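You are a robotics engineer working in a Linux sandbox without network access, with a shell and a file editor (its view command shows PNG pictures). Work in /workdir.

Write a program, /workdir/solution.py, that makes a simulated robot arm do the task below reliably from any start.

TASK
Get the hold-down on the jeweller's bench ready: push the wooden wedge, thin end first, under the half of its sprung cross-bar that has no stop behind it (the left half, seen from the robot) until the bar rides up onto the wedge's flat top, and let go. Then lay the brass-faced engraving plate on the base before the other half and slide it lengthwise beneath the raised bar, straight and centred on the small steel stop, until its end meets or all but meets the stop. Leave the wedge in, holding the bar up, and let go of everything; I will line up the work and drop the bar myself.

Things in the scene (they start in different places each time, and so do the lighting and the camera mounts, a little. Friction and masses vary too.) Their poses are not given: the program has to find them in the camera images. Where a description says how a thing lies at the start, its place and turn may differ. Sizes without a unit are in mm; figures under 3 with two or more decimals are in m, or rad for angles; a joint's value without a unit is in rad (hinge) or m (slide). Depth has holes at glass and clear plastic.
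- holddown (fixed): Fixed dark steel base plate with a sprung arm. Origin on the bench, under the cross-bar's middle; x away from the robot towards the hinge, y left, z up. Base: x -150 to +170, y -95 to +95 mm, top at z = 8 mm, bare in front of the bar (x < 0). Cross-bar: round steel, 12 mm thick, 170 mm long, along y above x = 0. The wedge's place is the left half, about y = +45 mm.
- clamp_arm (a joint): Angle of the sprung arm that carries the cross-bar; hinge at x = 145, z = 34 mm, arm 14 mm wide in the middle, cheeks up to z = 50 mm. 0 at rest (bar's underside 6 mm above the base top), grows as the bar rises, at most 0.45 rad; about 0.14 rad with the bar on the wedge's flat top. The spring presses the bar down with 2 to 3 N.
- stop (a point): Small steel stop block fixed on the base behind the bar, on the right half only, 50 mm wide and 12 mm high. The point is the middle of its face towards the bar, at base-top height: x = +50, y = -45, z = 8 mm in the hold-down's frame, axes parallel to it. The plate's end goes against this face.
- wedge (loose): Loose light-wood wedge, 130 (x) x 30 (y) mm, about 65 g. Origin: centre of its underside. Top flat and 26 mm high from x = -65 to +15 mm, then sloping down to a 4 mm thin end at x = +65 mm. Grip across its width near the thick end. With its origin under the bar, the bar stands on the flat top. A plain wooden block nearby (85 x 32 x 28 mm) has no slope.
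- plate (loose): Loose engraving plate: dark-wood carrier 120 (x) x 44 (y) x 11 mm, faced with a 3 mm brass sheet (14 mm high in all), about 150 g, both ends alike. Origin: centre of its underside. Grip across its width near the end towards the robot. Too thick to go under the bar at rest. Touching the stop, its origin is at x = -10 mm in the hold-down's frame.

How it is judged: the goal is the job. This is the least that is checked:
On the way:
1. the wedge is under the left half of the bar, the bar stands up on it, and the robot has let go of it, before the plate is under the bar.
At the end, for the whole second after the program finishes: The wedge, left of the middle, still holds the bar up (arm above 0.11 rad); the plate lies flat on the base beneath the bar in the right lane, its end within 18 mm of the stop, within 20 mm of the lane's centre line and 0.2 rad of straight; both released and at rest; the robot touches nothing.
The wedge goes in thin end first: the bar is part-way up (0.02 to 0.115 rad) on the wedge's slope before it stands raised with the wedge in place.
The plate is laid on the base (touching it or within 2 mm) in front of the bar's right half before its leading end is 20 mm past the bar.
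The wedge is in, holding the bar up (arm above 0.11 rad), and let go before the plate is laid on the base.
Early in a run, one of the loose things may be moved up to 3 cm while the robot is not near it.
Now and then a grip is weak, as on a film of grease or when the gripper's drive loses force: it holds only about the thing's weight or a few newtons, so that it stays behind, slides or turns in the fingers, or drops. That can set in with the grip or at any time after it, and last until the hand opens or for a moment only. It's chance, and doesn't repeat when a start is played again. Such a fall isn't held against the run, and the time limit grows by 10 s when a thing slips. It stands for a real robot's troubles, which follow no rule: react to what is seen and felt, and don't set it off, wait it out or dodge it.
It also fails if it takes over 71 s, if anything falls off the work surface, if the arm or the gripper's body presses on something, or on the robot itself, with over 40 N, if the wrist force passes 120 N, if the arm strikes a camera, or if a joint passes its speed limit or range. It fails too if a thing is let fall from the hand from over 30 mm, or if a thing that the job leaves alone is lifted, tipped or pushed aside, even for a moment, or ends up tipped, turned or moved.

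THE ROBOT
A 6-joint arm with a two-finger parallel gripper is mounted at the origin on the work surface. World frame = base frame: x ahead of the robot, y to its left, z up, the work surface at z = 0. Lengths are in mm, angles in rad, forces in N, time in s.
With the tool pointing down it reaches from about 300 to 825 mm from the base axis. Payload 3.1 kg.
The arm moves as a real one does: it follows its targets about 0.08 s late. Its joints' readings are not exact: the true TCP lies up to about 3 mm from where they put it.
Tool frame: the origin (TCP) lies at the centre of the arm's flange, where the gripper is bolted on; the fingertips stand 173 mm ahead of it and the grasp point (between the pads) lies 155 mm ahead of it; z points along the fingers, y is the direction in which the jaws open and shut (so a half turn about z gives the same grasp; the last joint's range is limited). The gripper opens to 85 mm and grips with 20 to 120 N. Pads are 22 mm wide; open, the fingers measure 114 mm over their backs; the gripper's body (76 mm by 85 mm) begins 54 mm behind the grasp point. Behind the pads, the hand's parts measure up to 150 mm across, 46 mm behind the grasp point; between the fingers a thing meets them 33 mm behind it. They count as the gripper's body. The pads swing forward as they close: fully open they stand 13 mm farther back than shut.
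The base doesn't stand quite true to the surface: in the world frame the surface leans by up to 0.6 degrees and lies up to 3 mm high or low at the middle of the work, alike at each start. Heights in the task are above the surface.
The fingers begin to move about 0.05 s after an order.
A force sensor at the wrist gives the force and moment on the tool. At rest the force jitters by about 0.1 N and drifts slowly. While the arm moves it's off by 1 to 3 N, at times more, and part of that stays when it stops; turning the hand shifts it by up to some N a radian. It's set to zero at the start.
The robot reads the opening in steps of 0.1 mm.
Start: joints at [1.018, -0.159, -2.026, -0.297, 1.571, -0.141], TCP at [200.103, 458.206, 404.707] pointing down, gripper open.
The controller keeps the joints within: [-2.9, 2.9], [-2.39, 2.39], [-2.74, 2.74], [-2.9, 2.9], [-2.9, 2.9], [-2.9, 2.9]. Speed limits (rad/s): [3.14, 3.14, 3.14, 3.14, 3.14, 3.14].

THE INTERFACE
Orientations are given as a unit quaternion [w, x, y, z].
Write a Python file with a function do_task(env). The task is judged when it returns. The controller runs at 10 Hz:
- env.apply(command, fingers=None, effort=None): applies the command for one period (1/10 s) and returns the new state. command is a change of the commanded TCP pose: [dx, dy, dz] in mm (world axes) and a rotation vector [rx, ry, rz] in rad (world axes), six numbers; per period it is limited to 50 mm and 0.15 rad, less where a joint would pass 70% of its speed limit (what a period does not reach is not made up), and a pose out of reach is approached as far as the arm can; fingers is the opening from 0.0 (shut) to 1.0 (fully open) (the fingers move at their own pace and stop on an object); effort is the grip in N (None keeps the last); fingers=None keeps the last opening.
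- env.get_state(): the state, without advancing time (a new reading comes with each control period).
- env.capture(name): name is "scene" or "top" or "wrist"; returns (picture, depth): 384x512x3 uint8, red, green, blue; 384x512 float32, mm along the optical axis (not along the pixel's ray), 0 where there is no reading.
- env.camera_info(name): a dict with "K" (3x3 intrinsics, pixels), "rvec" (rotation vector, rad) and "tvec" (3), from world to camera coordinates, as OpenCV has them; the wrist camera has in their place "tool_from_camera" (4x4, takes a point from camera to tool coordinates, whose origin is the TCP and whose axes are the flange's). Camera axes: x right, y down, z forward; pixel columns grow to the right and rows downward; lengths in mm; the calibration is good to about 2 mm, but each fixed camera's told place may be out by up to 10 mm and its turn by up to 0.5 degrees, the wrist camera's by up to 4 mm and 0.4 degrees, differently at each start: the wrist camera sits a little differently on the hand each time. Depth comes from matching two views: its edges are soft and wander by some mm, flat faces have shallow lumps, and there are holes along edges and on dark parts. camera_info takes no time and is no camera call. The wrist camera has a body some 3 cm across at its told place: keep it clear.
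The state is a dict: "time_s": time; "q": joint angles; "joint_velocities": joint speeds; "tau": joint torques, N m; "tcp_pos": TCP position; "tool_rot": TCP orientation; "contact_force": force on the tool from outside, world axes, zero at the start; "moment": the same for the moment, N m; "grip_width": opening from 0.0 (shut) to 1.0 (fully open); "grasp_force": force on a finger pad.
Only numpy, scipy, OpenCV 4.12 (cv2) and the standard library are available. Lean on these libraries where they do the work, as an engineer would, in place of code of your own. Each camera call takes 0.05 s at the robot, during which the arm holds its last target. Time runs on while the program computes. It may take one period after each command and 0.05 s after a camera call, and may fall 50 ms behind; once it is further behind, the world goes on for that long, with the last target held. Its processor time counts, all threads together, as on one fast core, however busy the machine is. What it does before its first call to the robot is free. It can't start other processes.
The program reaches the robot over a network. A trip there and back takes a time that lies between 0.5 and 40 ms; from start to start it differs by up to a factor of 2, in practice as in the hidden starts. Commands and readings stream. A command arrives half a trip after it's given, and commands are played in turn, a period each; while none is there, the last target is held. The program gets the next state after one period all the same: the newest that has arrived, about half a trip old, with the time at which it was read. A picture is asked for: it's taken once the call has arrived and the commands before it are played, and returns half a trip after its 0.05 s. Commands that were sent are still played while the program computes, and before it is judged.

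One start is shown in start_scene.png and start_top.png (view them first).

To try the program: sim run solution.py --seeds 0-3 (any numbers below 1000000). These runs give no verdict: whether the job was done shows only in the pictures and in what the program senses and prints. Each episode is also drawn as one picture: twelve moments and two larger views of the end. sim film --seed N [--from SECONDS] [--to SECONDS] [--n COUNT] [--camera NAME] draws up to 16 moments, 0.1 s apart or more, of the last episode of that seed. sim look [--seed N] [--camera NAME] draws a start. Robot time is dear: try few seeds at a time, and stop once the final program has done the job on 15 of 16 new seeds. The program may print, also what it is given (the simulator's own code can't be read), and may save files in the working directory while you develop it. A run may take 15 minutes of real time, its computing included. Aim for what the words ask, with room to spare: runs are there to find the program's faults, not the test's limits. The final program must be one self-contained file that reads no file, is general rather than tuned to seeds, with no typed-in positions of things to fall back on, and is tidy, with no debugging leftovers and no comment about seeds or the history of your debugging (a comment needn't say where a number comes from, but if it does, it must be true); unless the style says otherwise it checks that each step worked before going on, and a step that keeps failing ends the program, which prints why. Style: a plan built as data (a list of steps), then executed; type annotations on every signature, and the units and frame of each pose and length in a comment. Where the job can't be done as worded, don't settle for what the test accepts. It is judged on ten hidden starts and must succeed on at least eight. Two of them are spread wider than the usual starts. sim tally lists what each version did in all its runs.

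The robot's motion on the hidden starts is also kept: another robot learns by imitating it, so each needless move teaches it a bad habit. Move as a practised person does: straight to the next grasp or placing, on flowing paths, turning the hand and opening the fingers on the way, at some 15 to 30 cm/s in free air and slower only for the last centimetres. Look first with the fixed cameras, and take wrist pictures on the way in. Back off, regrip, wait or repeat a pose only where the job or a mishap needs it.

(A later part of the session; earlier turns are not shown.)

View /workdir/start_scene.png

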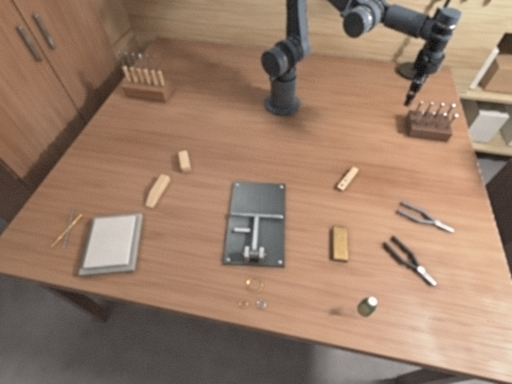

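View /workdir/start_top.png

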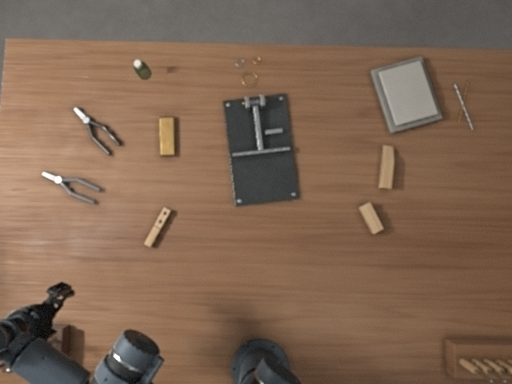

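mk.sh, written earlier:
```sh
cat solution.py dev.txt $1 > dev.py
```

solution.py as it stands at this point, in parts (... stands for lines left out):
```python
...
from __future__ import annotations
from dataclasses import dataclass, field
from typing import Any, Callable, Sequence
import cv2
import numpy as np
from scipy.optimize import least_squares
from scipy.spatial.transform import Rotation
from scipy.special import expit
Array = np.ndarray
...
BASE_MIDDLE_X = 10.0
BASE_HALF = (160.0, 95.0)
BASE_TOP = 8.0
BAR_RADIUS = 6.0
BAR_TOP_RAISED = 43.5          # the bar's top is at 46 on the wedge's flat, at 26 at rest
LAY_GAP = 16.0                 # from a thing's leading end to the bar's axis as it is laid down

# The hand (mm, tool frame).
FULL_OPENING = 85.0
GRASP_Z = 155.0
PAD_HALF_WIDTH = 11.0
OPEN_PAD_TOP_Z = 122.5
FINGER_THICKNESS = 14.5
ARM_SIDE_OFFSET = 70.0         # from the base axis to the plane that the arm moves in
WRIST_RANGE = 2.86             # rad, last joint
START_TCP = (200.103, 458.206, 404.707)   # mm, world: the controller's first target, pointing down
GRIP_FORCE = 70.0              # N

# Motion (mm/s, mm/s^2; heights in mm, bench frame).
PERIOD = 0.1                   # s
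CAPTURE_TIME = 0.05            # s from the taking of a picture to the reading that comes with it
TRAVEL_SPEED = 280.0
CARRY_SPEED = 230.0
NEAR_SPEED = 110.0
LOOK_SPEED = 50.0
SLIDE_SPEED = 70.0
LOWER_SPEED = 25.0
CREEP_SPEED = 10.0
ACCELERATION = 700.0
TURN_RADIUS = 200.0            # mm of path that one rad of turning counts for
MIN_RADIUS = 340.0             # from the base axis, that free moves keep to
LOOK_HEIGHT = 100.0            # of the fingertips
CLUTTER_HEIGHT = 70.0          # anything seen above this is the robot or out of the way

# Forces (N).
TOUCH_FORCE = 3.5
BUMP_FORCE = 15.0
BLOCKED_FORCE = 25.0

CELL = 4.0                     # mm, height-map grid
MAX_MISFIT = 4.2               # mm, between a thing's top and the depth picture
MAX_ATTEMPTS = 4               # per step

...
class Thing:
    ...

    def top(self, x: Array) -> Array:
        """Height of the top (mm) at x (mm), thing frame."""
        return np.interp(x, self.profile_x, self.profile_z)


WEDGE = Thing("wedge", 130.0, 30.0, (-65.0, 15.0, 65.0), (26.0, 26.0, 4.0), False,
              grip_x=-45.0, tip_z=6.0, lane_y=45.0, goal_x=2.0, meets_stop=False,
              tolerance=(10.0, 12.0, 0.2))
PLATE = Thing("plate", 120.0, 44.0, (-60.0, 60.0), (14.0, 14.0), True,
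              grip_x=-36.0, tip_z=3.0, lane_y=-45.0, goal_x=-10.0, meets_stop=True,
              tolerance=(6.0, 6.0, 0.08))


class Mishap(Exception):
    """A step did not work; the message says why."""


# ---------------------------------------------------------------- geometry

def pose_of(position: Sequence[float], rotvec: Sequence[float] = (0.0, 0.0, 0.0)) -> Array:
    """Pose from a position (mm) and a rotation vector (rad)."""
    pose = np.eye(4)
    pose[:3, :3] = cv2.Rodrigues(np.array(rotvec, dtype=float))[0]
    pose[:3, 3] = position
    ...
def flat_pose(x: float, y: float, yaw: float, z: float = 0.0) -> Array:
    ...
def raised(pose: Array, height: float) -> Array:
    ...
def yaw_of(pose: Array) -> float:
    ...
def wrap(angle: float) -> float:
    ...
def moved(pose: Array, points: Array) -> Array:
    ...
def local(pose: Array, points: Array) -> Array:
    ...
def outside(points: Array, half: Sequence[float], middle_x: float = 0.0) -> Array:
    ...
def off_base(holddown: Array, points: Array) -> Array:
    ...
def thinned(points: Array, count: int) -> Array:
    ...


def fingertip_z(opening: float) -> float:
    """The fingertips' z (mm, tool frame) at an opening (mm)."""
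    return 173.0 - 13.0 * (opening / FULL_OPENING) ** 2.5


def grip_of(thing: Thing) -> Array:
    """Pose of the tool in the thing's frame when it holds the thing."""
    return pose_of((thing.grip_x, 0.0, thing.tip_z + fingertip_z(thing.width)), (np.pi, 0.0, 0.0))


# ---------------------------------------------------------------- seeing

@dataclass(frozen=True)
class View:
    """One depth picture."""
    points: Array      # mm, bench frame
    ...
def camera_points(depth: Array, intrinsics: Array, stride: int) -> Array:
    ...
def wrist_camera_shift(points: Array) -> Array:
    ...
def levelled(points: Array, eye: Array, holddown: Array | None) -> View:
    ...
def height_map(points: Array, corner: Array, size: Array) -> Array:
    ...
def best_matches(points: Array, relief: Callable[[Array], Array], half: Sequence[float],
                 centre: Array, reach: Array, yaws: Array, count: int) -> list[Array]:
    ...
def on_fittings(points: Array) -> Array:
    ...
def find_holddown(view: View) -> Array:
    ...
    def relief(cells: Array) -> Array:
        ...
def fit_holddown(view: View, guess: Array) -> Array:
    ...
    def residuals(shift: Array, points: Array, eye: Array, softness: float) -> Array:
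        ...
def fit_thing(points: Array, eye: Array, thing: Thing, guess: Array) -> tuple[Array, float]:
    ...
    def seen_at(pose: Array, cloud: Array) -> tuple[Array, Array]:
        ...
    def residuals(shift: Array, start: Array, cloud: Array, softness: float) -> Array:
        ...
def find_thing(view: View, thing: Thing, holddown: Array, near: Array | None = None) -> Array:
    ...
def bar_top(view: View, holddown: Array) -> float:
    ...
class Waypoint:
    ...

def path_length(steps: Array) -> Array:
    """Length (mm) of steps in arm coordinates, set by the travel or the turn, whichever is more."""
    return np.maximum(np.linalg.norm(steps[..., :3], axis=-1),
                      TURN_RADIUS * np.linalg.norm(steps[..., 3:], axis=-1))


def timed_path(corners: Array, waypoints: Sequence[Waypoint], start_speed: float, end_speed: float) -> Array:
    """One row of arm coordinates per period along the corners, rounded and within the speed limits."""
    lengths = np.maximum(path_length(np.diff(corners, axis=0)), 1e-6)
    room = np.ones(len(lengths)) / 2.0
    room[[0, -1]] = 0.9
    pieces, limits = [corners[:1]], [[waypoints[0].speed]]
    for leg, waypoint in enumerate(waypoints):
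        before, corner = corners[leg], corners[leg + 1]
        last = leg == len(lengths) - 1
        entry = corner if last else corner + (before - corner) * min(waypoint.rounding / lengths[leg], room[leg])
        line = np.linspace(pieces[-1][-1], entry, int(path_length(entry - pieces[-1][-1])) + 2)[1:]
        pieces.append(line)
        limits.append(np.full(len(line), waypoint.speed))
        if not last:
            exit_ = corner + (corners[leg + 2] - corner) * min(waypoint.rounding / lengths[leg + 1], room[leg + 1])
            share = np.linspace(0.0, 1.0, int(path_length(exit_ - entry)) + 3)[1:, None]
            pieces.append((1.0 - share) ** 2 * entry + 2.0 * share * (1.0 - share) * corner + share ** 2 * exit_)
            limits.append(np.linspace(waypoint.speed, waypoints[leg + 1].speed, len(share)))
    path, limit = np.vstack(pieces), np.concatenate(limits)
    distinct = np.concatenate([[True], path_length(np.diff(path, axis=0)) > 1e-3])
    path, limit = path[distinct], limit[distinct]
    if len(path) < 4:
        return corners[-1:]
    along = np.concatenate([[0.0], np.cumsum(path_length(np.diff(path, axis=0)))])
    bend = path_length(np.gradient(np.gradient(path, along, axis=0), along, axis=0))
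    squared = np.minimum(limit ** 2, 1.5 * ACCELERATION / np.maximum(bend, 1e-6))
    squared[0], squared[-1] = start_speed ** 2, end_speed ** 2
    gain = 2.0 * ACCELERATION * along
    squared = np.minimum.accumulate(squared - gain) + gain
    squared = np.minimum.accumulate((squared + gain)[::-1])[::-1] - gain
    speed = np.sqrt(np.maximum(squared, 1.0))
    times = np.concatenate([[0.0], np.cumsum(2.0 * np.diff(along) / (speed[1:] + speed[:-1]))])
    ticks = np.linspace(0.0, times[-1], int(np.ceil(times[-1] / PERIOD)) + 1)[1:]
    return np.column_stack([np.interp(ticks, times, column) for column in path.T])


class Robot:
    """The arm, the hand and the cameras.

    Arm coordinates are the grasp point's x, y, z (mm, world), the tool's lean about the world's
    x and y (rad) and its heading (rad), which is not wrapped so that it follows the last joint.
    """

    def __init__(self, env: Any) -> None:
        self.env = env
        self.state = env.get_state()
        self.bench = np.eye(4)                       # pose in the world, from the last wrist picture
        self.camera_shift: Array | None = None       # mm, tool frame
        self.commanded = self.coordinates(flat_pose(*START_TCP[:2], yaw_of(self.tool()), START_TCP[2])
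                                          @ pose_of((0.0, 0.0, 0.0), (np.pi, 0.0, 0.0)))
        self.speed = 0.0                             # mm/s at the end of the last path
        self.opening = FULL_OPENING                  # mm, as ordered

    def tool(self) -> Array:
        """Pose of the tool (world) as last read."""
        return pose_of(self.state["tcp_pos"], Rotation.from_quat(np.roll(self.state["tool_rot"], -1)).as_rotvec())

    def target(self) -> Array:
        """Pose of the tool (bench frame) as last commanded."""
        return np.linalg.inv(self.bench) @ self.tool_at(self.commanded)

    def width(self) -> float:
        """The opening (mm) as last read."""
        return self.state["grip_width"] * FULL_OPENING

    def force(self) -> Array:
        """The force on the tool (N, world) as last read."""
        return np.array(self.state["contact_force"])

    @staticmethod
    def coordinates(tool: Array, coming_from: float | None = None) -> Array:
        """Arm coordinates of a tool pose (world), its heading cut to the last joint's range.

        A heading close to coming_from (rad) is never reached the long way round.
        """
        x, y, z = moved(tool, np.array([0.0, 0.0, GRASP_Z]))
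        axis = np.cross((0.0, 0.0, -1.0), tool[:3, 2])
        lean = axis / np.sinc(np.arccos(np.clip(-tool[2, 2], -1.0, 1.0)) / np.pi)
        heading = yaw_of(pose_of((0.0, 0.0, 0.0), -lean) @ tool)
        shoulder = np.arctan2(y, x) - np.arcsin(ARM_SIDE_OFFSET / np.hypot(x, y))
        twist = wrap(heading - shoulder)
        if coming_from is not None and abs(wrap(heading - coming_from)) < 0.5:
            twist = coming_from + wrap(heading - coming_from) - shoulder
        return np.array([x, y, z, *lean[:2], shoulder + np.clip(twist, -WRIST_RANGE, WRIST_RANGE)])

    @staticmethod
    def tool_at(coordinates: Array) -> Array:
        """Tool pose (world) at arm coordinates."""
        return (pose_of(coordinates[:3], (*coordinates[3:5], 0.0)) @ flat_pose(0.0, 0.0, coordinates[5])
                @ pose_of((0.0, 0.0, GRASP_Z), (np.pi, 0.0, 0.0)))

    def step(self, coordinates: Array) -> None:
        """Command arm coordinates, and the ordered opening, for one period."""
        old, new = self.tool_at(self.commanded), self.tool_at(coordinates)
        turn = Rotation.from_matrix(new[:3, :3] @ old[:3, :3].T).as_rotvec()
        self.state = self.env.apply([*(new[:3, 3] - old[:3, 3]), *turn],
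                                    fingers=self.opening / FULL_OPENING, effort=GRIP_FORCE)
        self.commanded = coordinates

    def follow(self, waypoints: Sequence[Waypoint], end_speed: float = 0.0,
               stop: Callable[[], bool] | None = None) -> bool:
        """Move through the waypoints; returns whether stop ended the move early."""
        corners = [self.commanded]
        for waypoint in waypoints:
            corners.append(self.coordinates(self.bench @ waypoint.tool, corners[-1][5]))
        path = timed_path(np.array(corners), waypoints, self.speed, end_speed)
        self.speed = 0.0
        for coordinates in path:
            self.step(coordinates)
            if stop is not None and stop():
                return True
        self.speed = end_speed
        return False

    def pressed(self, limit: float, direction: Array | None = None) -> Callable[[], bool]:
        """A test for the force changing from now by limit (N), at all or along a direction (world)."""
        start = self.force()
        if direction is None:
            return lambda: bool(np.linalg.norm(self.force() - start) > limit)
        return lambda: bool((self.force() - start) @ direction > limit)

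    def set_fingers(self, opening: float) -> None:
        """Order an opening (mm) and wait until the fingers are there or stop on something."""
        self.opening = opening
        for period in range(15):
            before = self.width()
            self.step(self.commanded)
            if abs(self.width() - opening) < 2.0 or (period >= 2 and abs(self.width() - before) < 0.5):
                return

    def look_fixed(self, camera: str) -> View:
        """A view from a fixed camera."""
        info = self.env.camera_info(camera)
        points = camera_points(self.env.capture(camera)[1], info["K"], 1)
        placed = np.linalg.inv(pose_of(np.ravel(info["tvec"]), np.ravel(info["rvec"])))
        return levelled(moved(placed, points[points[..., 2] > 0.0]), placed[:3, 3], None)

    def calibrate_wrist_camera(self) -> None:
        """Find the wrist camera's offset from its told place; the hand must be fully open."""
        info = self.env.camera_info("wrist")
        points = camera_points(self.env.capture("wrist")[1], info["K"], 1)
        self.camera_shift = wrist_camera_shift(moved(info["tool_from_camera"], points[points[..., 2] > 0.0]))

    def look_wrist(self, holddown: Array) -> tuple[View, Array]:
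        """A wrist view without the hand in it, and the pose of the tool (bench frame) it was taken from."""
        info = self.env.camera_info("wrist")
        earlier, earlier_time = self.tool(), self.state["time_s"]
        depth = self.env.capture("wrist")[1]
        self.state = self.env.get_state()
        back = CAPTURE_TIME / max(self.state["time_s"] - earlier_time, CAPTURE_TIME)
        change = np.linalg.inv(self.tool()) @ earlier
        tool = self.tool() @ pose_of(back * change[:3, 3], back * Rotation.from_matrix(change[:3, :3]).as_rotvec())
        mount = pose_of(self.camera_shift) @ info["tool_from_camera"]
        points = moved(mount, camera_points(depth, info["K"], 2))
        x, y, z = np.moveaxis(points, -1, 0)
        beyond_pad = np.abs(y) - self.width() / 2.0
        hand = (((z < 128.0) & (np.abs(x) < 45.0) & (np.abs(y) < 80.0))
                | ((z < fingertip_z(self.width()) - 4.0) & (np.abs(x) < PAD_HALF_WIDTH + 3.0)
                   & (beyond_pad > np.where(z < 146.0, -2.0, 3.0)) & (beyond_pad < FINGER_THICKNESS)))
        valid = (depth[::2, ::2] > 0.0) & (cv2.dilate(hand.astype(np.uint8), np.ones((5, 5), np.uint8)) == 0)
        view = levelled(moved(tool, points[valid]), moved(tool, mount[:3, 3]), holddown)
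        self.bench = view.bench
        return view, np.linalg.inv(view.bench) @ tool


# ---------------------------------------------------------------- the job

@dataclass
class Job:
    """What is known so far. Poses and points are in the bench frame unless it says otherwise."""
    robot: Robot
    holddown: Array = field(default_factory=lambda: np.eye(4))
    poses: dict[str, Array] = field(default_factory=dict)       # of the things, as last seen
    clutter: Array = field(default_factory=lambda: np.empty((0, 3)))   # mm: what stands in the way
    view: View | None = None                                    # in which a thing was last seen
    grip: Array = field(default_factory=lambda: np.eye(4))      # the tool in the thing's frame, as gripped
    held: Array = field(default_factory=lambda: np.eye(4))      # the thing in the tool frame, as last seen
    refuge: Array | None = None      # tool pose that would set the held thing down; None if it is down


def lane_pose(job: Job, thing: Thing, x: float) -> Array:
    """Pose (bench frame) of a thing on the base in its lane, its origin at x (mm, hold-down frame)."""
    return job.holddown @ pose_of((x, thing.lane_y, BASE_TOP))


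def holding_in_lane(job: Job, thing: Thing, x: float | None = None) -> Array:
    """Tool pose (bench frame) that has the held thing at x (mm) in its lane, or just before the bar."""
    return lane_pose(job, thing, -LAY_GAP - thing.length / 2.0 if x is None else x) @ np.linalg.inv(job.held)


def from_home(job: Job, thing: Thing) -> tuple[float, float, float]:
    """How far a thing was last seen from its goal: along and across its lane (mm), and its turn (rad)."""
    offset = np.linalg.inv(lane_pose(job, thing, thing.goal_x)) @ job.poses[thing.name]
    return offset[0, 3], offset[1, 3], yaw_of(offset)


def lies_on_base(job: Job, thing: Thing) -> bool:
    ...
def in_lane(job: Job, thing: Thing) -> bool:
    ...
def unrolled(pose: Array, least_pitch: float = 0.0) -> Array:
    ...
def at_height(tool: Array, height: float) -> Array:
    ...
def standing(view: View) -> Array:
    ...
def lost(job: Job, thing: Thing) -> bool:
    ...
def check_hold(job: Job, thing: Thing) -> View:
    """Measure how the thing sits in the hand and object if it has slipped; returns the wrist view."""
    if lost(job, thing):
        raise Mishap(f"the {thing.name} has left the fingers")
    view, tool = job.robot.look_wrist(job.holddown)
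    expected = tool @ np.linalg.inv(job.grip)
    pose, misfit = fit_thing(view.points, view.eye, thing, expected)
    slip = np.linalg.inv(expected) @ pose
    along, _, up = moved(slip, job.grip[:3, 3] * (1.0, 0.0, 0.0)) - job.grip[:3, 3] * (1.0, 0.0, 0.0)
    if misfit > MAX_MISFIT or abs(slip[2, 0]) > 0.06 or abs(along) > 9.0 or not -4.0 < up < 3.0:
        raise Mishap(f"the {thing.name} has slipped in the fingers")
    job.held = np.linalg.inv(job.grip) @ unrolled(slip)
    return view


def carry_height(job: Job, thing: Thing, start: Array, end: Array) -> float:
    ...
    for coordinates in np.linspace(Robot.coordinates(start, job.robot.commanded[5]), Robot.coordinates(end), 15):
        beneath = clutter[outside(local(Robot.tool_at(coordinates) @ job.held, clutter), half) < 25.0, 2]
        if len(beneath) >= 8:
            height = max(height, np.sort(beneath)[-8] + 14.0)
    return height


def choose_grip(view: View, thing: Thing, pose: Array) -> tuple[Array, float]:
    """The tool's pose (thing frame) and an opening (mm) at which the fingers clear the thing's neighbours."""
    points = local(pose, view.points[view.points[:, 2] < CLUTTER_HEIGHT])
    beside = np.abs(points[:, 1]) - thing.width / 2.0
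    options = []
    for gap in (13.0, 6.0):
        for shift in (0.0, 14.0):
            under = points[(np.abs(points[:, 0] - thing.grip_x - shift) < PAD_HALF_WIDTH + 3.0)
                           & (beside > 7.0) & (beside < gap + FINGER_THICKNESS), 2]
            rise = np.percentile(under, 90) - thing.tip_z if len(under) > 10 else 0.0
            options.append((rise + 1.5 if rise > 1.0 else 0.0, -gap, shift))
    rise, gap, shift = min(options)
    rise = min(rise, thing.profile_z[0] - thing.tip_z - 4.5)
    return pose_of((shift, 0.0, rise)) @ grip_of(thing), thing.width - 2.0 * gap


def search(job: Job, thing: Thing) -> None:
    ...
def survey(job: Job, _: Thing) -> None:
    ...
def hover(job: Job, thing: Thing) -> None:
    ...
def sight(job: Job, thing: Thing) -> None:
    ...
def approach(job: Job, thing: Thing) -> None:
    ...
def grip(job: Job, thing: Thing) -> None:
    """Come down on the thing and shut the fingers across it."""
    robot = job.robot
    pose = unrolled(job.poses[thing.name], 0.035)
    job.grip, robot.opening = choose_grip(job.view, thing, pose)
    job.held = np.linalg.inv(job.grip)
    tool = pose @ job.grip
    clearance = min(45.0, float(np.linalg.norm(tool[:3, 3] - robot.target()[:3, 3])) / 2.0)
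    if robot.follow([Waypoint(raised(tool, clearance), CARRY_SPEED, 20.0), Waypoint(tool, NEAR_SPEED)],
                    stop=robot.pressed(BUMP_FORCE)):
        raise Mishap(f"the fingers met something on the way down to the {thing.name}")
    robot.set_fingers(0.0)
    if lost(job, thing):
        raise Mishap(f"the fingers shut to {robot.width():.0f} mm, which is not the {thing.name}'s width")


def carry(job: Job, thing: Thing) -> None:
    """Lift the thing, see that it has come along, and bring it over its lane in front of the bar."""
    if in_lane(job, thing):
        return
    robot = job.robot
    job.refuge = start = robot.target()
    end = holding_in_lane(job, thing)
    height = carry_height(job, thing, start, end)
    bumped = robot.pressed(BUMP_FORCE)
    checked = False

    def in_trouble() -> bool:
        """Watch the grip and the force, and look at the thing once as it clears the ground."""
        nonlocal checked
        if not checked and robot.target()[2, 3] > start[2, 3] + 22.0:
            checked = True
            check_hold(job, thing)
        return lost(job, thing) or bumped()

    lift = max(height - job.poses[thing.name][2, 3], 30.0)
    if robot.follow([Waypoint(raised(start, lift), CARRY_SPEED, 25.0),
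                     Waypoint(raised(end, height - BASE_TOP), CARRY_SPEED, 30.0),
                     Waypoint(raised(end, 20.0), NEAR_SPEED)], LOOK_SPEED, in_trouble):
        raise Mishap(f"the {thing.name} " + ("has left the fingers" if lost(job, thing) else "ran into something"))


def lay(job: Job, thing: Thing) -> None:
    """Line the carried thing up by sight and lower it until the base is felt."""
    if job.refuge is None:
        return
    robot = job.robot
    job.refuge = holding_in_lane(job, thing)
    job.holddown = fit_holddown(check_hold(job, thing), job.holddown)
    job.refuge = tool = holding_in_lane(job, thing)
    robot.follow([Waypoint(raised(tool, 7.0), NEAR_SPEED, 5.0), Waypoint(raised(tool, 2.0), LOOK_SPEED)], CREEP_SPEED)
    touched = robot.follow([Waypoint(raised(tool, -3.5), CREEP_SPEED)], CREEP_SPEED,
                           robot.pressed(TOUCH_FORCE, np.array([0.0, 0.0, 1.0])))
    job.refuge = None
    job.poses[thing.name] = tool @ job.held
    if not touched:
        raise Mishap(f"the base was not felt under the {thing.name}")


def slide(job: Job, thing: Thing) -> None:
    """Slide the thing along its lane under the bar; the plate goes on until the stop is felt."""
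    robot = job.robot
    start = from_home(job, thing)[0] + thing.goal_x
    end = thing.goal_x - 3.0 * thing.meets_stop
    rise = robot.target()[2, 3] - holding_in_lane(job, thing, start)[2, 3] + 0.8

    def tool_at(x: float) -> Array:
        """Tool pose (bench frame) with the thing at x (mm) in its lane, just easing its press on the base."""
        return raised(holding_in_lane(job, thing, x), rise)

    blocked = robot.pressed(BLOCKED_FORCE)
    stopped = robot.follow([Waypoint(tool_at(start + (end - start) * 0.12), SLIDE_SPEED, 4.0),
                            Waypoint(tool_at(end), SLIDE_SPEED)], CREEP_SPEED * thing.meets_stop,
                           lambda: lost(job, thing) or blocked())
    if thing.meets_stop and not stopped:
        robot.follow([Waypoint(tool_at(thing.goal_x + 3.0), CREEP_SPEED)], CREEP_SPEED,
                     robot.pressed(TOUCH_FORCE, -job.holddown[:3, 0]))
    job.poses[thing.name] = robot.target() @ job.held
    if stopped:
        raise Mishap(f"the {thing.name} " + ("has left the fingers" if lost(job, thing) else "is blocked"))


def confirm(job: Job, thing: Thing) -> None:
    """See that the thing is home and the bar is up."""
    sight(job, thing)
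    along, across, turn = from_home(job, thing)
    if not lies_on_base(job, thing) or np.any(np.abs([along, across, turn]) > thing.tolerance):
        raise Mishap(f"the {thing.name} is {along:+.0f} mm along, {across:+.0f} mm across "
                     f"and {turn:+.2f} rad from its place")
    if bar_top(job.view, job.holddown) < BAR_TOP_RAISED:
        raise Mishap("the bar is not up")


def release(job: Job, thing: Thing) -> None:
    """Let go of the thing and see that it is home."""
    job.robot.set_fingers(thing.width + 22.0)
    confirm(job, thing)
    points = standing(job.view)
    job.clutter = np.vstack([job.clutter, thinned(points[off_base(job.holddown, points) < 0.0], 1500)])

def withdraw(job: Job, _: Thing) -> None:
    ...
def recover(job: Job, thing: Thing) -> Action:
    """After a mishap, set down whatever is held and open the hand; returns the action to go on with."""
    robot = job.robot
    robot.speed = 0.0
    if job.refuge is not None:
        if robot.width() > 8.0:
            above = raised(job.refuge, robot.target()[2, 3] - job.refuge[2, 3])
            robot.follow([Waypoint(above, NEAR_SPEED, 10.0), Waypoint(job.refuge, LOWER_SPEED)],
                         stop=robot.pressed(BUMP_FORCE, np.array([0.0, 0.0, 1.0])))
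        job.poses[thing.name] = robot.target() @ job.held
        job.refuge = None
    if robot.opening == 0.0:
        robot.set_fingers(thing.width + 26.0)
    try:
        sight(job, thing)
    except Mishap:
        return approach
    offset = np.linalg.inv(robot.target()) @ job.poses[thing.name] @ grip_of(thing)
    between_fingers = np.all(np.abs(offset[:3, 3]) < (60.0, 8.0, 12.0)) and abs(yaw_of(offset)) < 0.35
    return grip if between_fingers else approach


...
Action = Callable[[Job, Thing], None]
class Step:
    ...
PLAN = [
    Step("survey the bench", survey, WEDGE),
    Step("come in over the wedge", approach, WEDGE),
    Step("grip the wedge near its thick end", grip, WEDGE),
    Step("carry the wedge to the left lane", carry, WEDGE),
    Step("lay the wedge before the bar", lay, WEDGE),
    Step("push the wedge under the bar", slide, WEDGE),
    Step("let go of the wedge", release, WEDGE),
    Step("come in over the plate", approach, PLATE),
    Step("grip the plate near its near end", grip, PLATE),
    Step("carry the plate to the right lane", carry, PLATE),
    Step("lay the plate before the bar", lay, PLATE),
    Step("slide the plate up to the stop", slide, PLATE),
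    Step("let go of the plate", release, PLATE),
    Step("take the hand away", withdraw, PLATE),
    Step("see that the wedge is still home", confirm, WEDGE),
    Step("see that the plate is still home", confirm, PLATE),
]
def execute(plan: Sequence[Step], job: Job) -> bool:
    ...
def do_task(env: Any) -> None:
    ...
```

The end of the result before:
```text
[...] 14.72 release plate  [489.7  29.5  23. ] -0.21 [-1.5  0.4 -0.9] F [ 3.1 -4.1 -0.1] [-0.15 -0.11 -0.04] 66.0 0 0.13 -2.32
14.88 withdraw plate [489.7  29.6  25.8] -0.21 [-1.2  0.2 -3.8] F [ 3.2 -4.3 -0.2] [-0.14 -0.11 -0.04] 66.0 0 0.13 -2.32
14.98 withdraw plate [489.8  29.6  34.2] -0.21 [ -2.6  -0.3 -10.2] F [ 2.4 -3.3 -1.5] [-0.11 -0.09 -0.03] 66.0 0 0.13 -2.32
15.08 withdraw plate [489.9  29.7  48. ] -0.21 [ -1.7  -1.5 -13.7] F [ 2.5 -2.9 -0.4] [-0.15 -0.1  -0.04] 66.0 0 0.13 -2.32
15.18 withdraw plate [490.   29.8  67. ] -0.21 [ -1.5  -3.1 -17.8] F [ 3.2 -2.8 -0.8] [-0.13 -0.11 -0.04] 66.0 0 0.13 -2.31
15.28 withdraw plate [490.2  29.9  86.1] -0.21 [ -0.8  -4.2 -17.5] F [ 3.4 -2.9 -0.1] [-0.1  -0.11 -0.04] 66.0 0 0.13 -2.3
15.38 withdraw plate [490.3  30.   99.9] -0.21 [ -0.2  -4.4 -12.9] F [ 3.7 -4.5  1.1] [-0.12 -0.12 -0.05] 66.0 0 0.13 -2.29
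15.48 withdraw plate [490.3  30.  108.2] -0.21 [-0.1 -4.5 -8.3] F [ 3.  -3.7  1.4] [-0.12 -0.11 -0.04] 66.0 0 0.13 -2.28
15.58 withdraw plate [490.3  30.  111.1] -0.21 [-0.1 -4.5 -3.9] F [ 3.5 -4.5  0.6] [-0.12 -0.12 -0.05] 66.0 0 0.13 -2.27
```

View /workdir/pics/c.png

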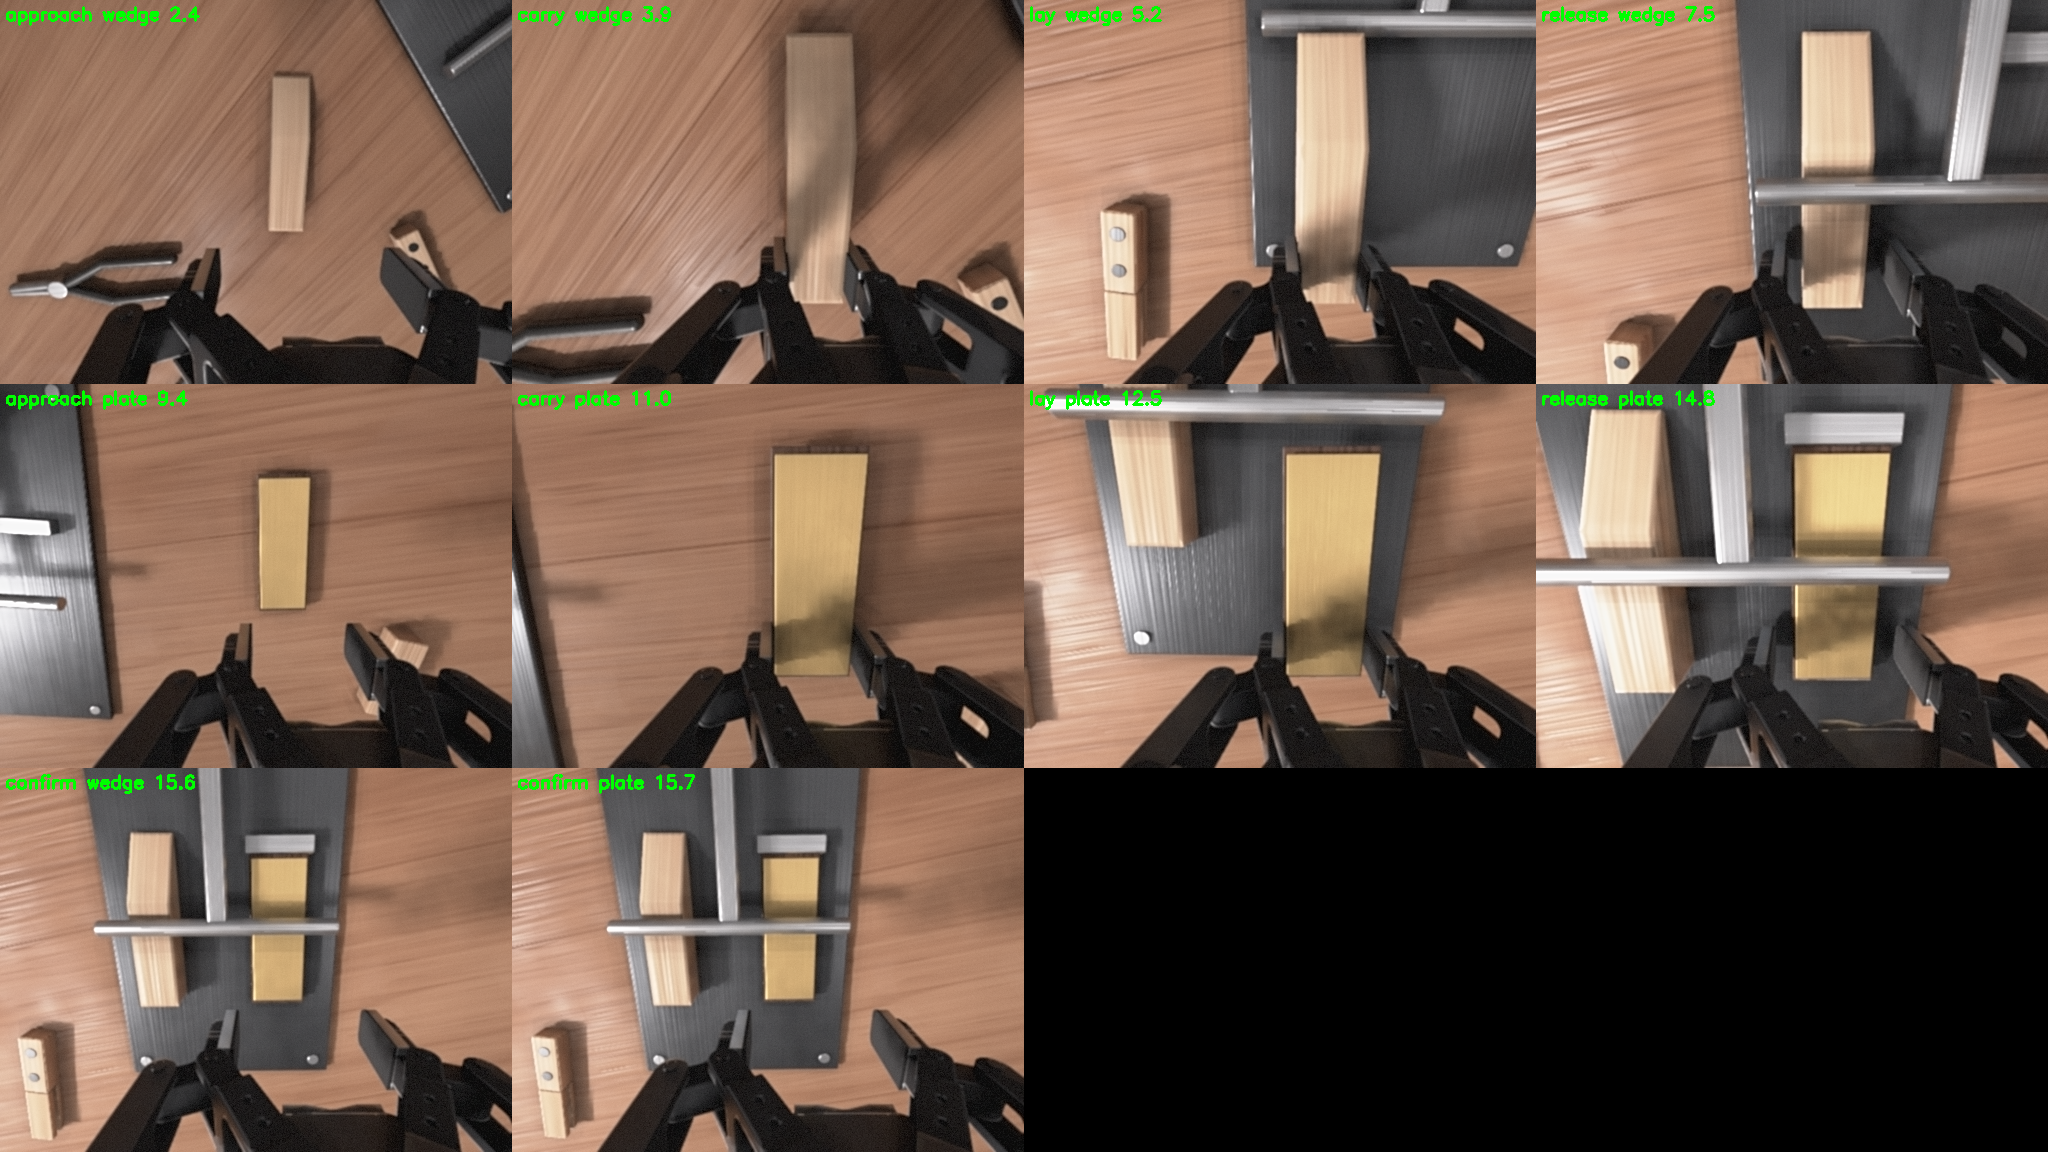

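```bash
cd /workdir; cat > kin.py <<'E'
import pickle,glob,numpy as np
from scipy.optimize import least_squares
S=[l[3] for f in glob.glob('logs/*') for l in pickle.load(open(f,'rb'))[0]]
q=np.array([s['q'] for s in S]);p=np.array([s['tcp_pos'] for s in S])
r=p[:,0]*np.cos(q[:,0])+p[:,1]*np.sin(q[:,0]);print('side',(-p[:,0]*np.sin(q[:,0])+p[:,1]*np.cos(q[:,0])).mean())
def fk(x,q):
    a=q[:,1];b=a-q[:,2];c=b+q[:,3]
    return x[0]*np.sin(a)+x[1]*np.sin(b)+x[2]*np.sin(c)+x[3]*np.cos(c), x[4]+x[0]*np.cos(a)+x[1]*np.cos(b)+x[2]*np.cos(c)-x[3]*np.sin(c)
f=least_squares(lambda x:np.concatenate([fk(x,q)[0]-r,fk(x,q)[1]-p[:,2]]),[400,400,100,100,150.]);print(f.x,np.std(f.fun))
x=f.x
d=np.sqrt(x[0]**2+x[1]**2+2*x[0]*x[1]*np.cos(2.74))
for z in (180,220,280,340,400):
    dz=z+x[3]-x[4]; print(z,np.hypot(np.sqrt(max(d*d-dz*dz,0))+x[2],70))
print(q.min(0),q.max(0))
E
python3 kin.py
```

```text
side 69.87598303593765
[338.04976622 356.34809276 207.6512056   59.10643755 234.22743751] 0.0012706842419727062
180 354.2050773474742
220 347.03014398649157
280 307.9273221630682
340 219.13243298337173
400 219.13243298337173
[-0.49539548 -0.24414065 -2.5144183  -1.16096672  1.55438902 -1.31434806] [ 1.01737941  0.67785831 -1.66790484 -0.28940139  1.57513771  1.2945663 ]
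```

```bash
cd /workdir; python3 - <<'E'
s=open('solution.py').read()
def rep(a,b):
    global s
    assert s.count(a)==1,(a,s.count(a)); s=s.replace(a,b)
def between(a,b,new):
    global s
    i=s.index(a);j=s.index(b,i);s=s[:i]+new+s[j:]
rep('''ARM_SIDE_OFFSET = 70.0         # from the base axis to the plane that the arm moves in
WRIST_RANGE = 2.86             # rad, last joint
START_TCP = (200.103, 458.206, 404.707)   # mm, world: the controller's first target, pointing down
GRIP_FORCE = 70.0              # N
''','''GRIP_FORCE = 70.0              # N

# The arm (mm); its lengths were fitted to joint readings.
START_TCP = (200.103, 458.206, 404.707)   # world: the controller's first target, pointing down
ARM_SIDE_OFFSET = 70.0         # from the base axis to the plane that the arm moves in
SHOULDER_Z = 234.2
WRIST_OFFSET = (207.7, 214.1)  # of joint 4 from the grasp point: across the tool, and up along it
FOLDED_REACH = 145.0           # from the shoulder to joint 4 with the elbow just short of its limit
WRIST_RANGE = 2.86             # rad, last joint
''')
rep("goal_x=2.0","goal_x=5.0")
between("def grip_of","# ------------------------------------------------","""def grip_of(thing: Thing, lean: float = 0.0) -> Array:
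    \"\"\"Pose of the tool in the thing's frame when it holds the thing, leaning (rad) to its far end.\"\"\"
    tips = pose_of((thing.grip_x, 0.0, thing.tip_z + PAD_HALF_WIDTH * abs(np.sin(lean))), (0.0, lean, 0.0))
    return tips @ pose_of((0.0, 0.0, fingertip_z(thing.width)), (np.pi, 0.0, 0.0))


""")
rep('''def timed_path(''','''def elbow_room(coordinates: Array) -> float:
    """How much nearer (mm) to the base axis the arm could bring the hand from these arm coordinates."""
    radius = np.hypot(*coordinates[:2])
    lean = (coordinates[4] * coordinates[0] - coordinates[3] * coordinates[1]) / radius
    across, along = WRIST_OFFSET
    out = np.sqrt(radius ** 2 - ARM_SIDE_OFFSET ** 2) + along * np.sin(lean) - across * np.cos(lean)
    up = coordinates[2] + along * np.cos(lean) + across * np.sin(lean) - SHOULDER_Z
    return float(out - np.sqrt(max(FOLDED_REACH ** 2 - up ** 2, 90.0 ** 2)))


def timed_path(''')
between("    def follow(","    def pressed",'''    def path(self, waypoints: Sequence[Waypoint], end_speed: float = 0.0) -> Array:
        """Arm coordinates, a row per period, from here through the waypoints and within the elbow's reach."""
        corners = [self.commanded]
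        for waypoint in waypoints:
            corners.append(self.coordinates(self.bench @ waypoint.tool, corners[-1][5]))
        rows = timed_path(np.array(corners), waypoints, self.speed, end_speed)
        for row in rows:
            row[:2] *= 1.0 + max(-elbow_room(row), 0.0) / np.hypot(*row[:2])
        self.speed = 0.0
        return rows

    def follow(self, waypoints: Sequence[Waypoint], end_speed: float = 0.0,
               stop: Callable[[], bool] | None = None) -> bool:
        """Move through the waypoints; returns whether stop ended the move early."""
        for coordinates in self.path(waypoints, end_speed):
            self.step(coordinates)
            if stop is not None and stop():
                return True
        self.speed = end_speed
        return False

''')
rep('''    along, _, up = moved(slip, job.grip[:3, 3] * (1.0, 0.0, 0.0)) - job.grip[:3, 3] * (1.0, 0.0, 0.0)
''','''    tips = moved(job.grip, np.array([0.0, 0.0, fingertip_z(thing.width)]))
    along, _, up = moved(slip, tips) - tips
''')
rep('''def choose_grip(view: View, thing: Thing, pose: Array) -> tuple[Array, float]:
    """The tool's pose (thing frame) and an opening (mm) at which the fingers clear the thing's neighbours."""
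    points = local(pose, view.points[view.points[:, 2] < CLUTTER_HEIGHT])
''','''def choose_lean(job: Job, thing: Thing, pose: Array) -> float:
    """The least lean (rad) of the tool that lets the arm fold enough to pick the thing up and lay it down."""
    places = [pose] if in_lane(job, thing) else [pose, lane_pose(job, thing, lay_x(thing) - 15.0)]

    def room(lean: float) -> float:
        """Elbow room (mm) at the tighter of the places; more than a little is worth no more."""
        return min(4.0, *(elbow_room(Robot.coordinates(place @ grip_of(thing, lean))) for place in places))

    return max((0.0, 0.06, -0.06, 0.12, -0.12, 0.18, -0.18, 0.24, 0.3), key=room)


def choose_grip(job: Job, thing: Thing, pose: Array) -> tuple[Array, float]:
    """The tool's pose (thing frame) and an opening (mm) at which the fingers clear the thing's neighbours."""
    points = local(pose, job.view.points[job.view.points[:, 2] < CLUTTER_HEIGHT])
''')
rep("@ grip_of(thing), thing.width - 2.0 * gap","@ grip_of(thing, choose_lean(job, thing, pose)), thing.width - 2.0 * gap")
rep("choose_grip(job.view, thing, pose)","choose_grip(job, thing, pose)")
between("def holding_in_lane","def from_home",'''def lay_x(thing: Thing) -> float:
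    """x (mm, hold-down frame) of a thing's origin as it is laid down before the bar."""
    return -LAY_GAP - thing.length / 2.0


def holding_in_lane(job: Job, thing: Thing, x: float) -> Array:
    """Tool pose (bench frame) that has the held thing in its lane at x (mm, hold-down frame)."""
    return lane_pose(job, thing, x) @ np.linalg.inv(job.held)


''')
s=s.replace("holding_in_lane(job, thing)","holding_in_lane(job, thing, lay_x(thing))")
between("def slide(","def confirm",'''def slide(job: Job, thing: Thing) -> None:
    """Slide the thing along its lane under the bar; the plate creeps on until the stop is felt.

    The hand is steered onto the lane by its readings and rides on the base with a light press.
    """
    robot = job.robot
    start = from_home(job, thing)[0] + thing.goal_x
    end = thing.goal_x - 3.0 * thing.meets_stop
    rise = robot.target()[2, 3] - holding_in_lane(job, thing, start)[2, 3] + 0.8
    stations = [(start + (end - start) * 0.12, SLIDE_SPEED), (end, SLIDE_SPEED)]
    if thing.meets_stop:
        stations.append((thing.goal_x + 5.0, CREEP_SPEED))
    waypoints = [Waypoint(raised(holding_in_lane(job, thing, x), rise), speed) for x, speed in stations]
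    lane = robot.bench @ lane_pose(job, thing, 0.0)
    ahead, left, up = lane[:3, :3].T
    blocked = robot.pressed(BLOCKED_FORCE, -ahead)
    at_stop: Callable[[], bool] | None = None
    sideways = upwards = 0.0
    for planned in robot.path(waypoints):
        robot.step(planned + np.concatenate([sideways * left + upwards * up, np.zeros(3)]))
        job.poses[thing.name] = np.linalg.inv(robot.bench) @ robot.tool() @ job.held
        if lost(job, thing):
            raise Mishap(f"the {thing.name} has left the fingers")
        if blocked():
            raise Mishap(f"the {thing.name} is blocked")
        if at_stop is not None and at_stop():
            return
        if at_stop is None and thing.meets_stop and from_home(job, thing)[0] > -8.0:
            at_stop = robot.pressed(TOUCH_FORCE, -ahead)
        astray = (Robot.coordinates(robot.tool()) - planned)[:3] @ left
        sideways = float(np.clip(sideways - 0.35 * astray, -8.0, 8.0))
        press = robot.force()[2] - job.free_force
        upwards = float(np.clip(upwards + np.clip(0.03 * (press - SLIDE_PRESS), -0.2, 0.5), -1.5, 2.5))


''')
rep("BUMP_FORCE = 15.0","SLIDE_PRESS = 3.0\nBUMP_FORCE = 15.0")
rep("    refuge: Array | None = None ","    free_force: float = 0.0          # N: the upward force read just before the hand last bore on anything\n    refuge: Array | None = None ")
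rep("    robot.set_fingers(0.0)\n","    job.free_force = robot.force()[2]\n    robot.set_fingers(0.0)\n")
rep('''    touched = robot.follow([Waypoint(raised(tool, -3.5)''','''    job.free_force = robot.force()[2]
    touched = robot.follow([Waypoint(raised(tool, -3.5)''')
rep('''        robot.set_fingers(thing.width + 26.0)
''','''        robot.set_fingers(thing.width + 26.0)
''')
open('solution.py','w').write(s)
E
python3 - <<'E'
import pickle,numpy as np
from solution import *
d=pickle.load(open('/workdir/data/s0.pkl','rb'));i=d['scene_info'];P=camera_points(d['scene'][1],i['K'],1);P=P[P[...,2]>0]
P=moved(np.linalg.inv(pose_of(i['tvec'],i['rvec'])),P);w=P[(P[:,2]>60)&(P[:,0]<-100)&(abs(P[:,1])<400)];print('behind',np.percentile(w[:,0],[5,50,95]))
E
sh mk.sh; sim run dev.py --seeds 2-7
```

```text
behind [-485.87325458 -478.52636042 -469.80226268]
seed 2: ran (18.32 s, 0.29 s of it while the program computed)
  peaks (forces smoothed over 0.04 s; joint_speed as a share of its limit): {'wrist_N': 23.64, 'joint_speed': 0.4}
  printed:
    0.0 survey wedge: at [ 466.24 -192.57   -0.28] 0.75 home [ -80.49 -237.6     0.91] hd [572.03 -14.8 ] -0.163 bar 
    3.4 approach wedge: at [ 453.68 -194.96    0.21] 0.72 home [ -92.49 -242.      0.89] hd [572.03 -14.8 ] -0.163 bar 0.0
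       hold [ 1.48 -0.07 -0.64] 0.011 -0.006
       hold [ 1.5  -0.14 -0.69] 0.017 -0.002
    7.2 lay wedge: at [488.83  38.33   8.  ] -0.18 home [-86.  -0.   0.] hd [560.19 -20.77] -0.185 bar 0.0
    9.0 release wedge: at [571.16  22.81   8.45] -0.2 home [-2.21 -0.15 -0.01] hd [560.19 -20.77] -0.185 bar 45.1
    10.5 approach plate: at [571.29 216.14  -0.08] -0.77 home [-22.56 279.92  -0.59] hd [560.19 -20.77] -0.185 bar 44.6
       hold [-3.4   0.51 -1.48] 0.023 0.006
       hold [-3.24  0.52 -1.46] 0.021 0.006
    14.6 lay plate: at [479.09 -50.79   8.  ] -0.18 home [-66.  -0.   0.] hd [561.93 -20.16] -0.18 bar 43.7
    16.1 release plate: at [545.71 -62.36   7.88] -0.19 home [ 1.61  0.57 -0.  ] hd [561.93 -20.16] -0.18 bar 45.2
    16.9 confirm wedge: at [572.63  22.92   8.37] -0.2 home [-2.61 -1.52 -0.01] hd [562.27 -19.38] -0.185 bar 45.3
    RESULT True plate [ 0.98 -1.01 -0.  ]
    /workdir/logs/561_-19.pkl min grasp force 71.45928360521793
seed 3: ran (17.52 s, 0.28 s of it while the program computed)
  peaks (forces smoothed over 0.04 s; joint_speed as a share of its limit): {'wrist_N': 25.73, 'joint_speed': 0.3}
  printed:
    0.0 survey wedge: at [585.82 335.8    1.21] 1.24 home [ 81.16 242.38   1.21] hd [508.44  45.94] 0.03 bar 
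    2.3 approach wedge: at [583.15 337.42   0.31] 1.22 home [ 78.54 244.08   1.19] hd [508.44  45.94] 0.03 bar 0.0
       hold [ 0.29 -0.64 -0.68] 0.004 -0.001
       hold [ 0.52 -0.68 -0.62] 0.003 -0.0
    6.1 lay wedge: at [423.66  92.46   8.  ] 0.01 home [-86.   0.  -0.] hd [505.2   48.45] 0.012 bar 0.0
    7.9 release wedge: at [506.41  93.92   8.39] 0.02 home [-3.24  0.46  0.01] hd [505.2   48.45] 0.012 bar 45.3
    9.7 approach plate: at [449.3  355.45  -0.13] 0.0 home [-42.17 352.66  -0.01] hd [505.2   48.45] 0.012 bar 0.0
       hold [-1.54  0.62 -1.49] 0.008 0.002
       hold [-1.54  0.81 -1.43] 0.001 0.005
    13.8 lay plate: at [431.45   3.41   8.  ] 0.02 home [-66.   0.  -0.] hd [506.61  49.79] 0.018 bar 0.0
    15.2 release plate: at [499.49   4.78   7.98] 0.02 home [ 2.06  0.14 -0.  ] hd [506.61  49.79] 0.018 bar 45.3
    16.1 confirm wedge: at [506.86  95.5    8.59] 0.01 home [-2.93 -0.28 -0.  ] hd [505.47  50.76] 0.015 bar 45.4
    RESULT True plate [ 0.04 -0.85  0.01]
    /workdir/logs/506_50.pkl min grasp force 71.42218463122845
seed 4: ran (21.28 s, 0.24 s of it while the program computed)
  peaks (forces smoothed over 0.04 s; joint_speed as a share of its limit): {'wrist_N': 19.1, 'joint_speed': 0.37}
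  printed:
    0.0 survey wedge: at [ 440.04 -336.1     0.91] 2.38 home [ -52.45 -441.87    2.54] hd [552.13  47.56] -0.165 bar 
    4.2 approach wedge: at [ 441.53 -322.11    0.62] 2.37 home [ -53.28 -427.82    2.54] hd [552.13  47.56] -0.165 bar 0.0
       hold [ -1.62 -12.99  -0.27] -0.258 -0.001
       hold [ -1.21 -13.22  -0.31] -0.252 0.005
    10.1 lay wedge: at [484.59 101.96   8.  ] -0.18 home [-86.   0.  -0.] hd [556.02  42.94] -0.183 bar 0.0
    11.7 release wedge: at [571.02  89.27   8.67] -0.1 home [1.29 3.29 0.08] hd [556.02  42.94] -0.183 bar 45.4
    13.5 approach plate: at [418.65 317.96  -0.05] 0.02 home [-175.24  290.34    0.2 ] hd [556.02  42.94] -0.183 bar 0.0
       hold [-0.23 -0.2  -1.48] -0.005 0.006
       hold [-0.48 -0.03 -1.57] -0.003 0.006
    17.5 lay plate: at [474.48  13.52   8.  ] -0.18 home [-66.   0.   0.] hd [557.23  44.39] -0.178 bar 0.0
    19.1 release plate: at [540.93   1.15   7.93] -0.18 home [ 1.59 -0.44 -0.  ] hd [557.23  44.39] -0.178 bar 45.4
    19.9 confirm wedge: at [572.02  91.27   8.58] -0.11 home [2.1  3.2  0.07] hd [556.38  45.13] -0.181 bar 45.4
    RESULT True plate [ 0.96 -1.2   0.  ]
    /workdir/logs/557_44.pkl min grasp force 57.43811745196581
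seed 5: ran (20.92 s, 0.3 s of it while the program computed)
  peaks (forces smoothed over 0.04 s; joint_speed as a share of its limit): {'wrist_N': 25.71, 'joint_speed': 0.27}
  printed:
    0.0 survey wedge: at [ 629.16 -297.07    0.64] -2.25 home [  82.25 -439.15   -2.16] hd [575.53 103.04] -0.085 bar 
    3.9 approach wedge: at [ 648.25 -309.39    0.37] -2.27 home [ 102.3  -449.81   -2.18] hd [575.53 103.04] -0.085 bar 0.0
       hold [-1.12 -0.62  0.24] 0.015 -0.004
       hold [-1.21 -0.76  0.34] 0.012 -0.0
    8.6 lay wedge: at [497.75 153.04   8.  ] -0.11 home [-86.   0.  -0.] hd [573.43  99.57] -0.108 bar 0.0
    10.4 release wedge: at [580.38 144.44   8.48] -0.12 home [-2.93  0.35 -0.01] hd [573.43  99.57] -0.108 bar 45.3
    12.8 approach plate: at [ 473.77 -323.44   -0.03] -0.41 home [ -43.47 -386.29   -0.3 ] hd [573.43  99.57] -0.108 bar 0.0
       hold [-0.37  0.51 -1.68] 0.028 0.007
       hold [-0.47  0.16 -1.62] 0.022 0.005
    17.2 lay plate: at [495.29  63.24   8.  ] -0.1 home [-66.   0.  -0.] hd [575.47 100.27] -0.102 bar 0.0
    18.6 release plate: at [562.98  56.67   7.99] -0.11 home [ 2.01  0.35 -0.01] hd [575.47 100.27] -0.102 bar 45.3
    19.5 confirm wedge: at [580.86 145.4    8.74] -0.13 home [-3.88 -0.45 -0.02] hd [575.02 101.22] -0.106 bar 45.4
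    RESULT True plate [ 2.03 -1.04 -0.  ]
    /workdir/logs/574_101.pkl min grasp force 71.39531247317791
seed 6: ran (18.32 s, 0.23 s of it while the program computed)
  peaks (forces smoothed over 0.04 s; joint_speed as a share of its limit): {'wrist_N': 17.79, 'joint_speed': 0.27}
  printed:
    0.0 survey wedge: at [ 403.36 -216.06    0.91] -0.28 home [-127.18 -312.32   -0.24] hd [535.77  46.34] -0.039 bar 
    3.3 approach wedge: at [ 401.65 -211.15    0.35] -0.29 home [-129.08 -307.47   -0.25] hd [535.77  46.34] -0.039 bar 9.0
       hold [ 0.89  0.23 -0.96] 0.032 -0.002
       hold [ 1.24  0.7  -1.01] 0.026 0.001
    7.1 lay wedge: at [459.31  96.6    8.  ] -0.07 home [-86.   0.   0.] hd [537.02  46.13] -0.069 bar 8.8
    8.9 release wedge: at [544.65  90.46   8.48] -0.08 home [-0.45 -0.25 -0.01] hd [537.02  46.13] -0.069 bar 45.3
    10.7 approach plate: at [ 626.27 -180.13   -0.  ] 0.25 home [ 114.62 -174.57    0.32] hd [537.02  46.13] -0.069 bar 45.0
       hold [ 0.36  0.11 -0.97] 0.005 0.002
       hold [ 0.25  0.01 -0.84] 0.004 0.004
    14.6 lay plate: at [459.32   7.37   8.  ] -0.07 home [-66.   0.   0.] hd [538.08  47.33] -0.065 bar 44.7
    16.1 release plate: at [528.29   3.15   8.06] -0.07 home [ 3.1   0.28 -0.01] hd [538.08  47.33] -0.065 bar 45.4
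    17.0 confirm wedge: at [545.01  91.74   8.59] -0.08 home [-0.39 -1.07 -0.01] hd [537.51  48.21] -0.066 bar 45.5
    RESULT True plate [ 0.45 -0.74 -0.  ]
    /workdir/logs/537_48.pkl min grasp force 71.11284121870995
seed 7: ran (16.94 s, 0.33 s of it while the program computed)
  peaks (forces smoothed over 0.04 s; joint_speed as a share of its limit): {'wrist_N': 36.21, 'joint_speed': 0.42}
  printed:
    0.0 survey wedge: at [459.52 229.52   1.27] -0.72 home [-70.37 132.19  -0.63] hd [508.09  47.  ] -0.093 bar 
    2.1 approach wedge: at [457.05 229.22   0.28] -0.73 home [-72.8  131.67  -0.64] hd [508.09  47.  ] -0.093 bar 0.0
       hold [-1.38  0.13  0.22] 0.023 -0.004
       hold [-1.24  0.58  0.15] 0.026 -0.004
    5.1 lay wedge: at [432.03 100.38   8.  ] -0.12 home [-86.   0.   0.] hd [506.79  45.64] -0.125 bar 0.0
    6.9 release wedge: at [517.47  89.3    8.45] -0.14 home [ 0.16 -0.35 -0.02] hd [506.79  45.64] -0.125 bar 45.2
    8.7 approach plate: at [563.31 357.95  -0.1 ] -0.13 home [ 27.17 361.92  -0.  ] hd [506.79  45.64] -0.125 bar 0.0
       hold [-2.27  1.17 -0.89] 0.022 0.003
       hold [-2.1   0.78 -0.79] 0.05 0.006
    13.1 lay plate: at [426.93  11.1    8.  ] -0.12 home [-66.   0.  -0.] hd [507.82  46.57] -0.121 bar 0.0
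    14.6 release plate: at [494.76   2.57   8.07] -0.14 home [ 2.37 -0.25 -0.01] hd [507.82  46.57] -0.121 bar 45.4
    15.5 confirm wedge: at [517.56  90.12   8.56] -0.14 home [ 0.1  -1.15 -0.02] hd [507.08  47.23] -0.124 bar 45.4
    RESULT True plate [ 1.23 -1.17 -0.02]
    /workdir/logs/506_47.pkl min grasp force 71.05109810829163
seed 2 drawn, picture: /workdir/pics/film_21_2.png
seed 3 drawn, picture: /workdir/pics/film_21_3.png
seed 4 drawn, picture: /workdir/pics/film_21_4.png
seed 5 drawn, picture: /workdir/pics/film_21_5.png
seed 6 drawn, picture: /workdir/pics/film_21_6.png
seed 7 drawn, picture: /workdir/pics/film_21_7.png
6 run
```

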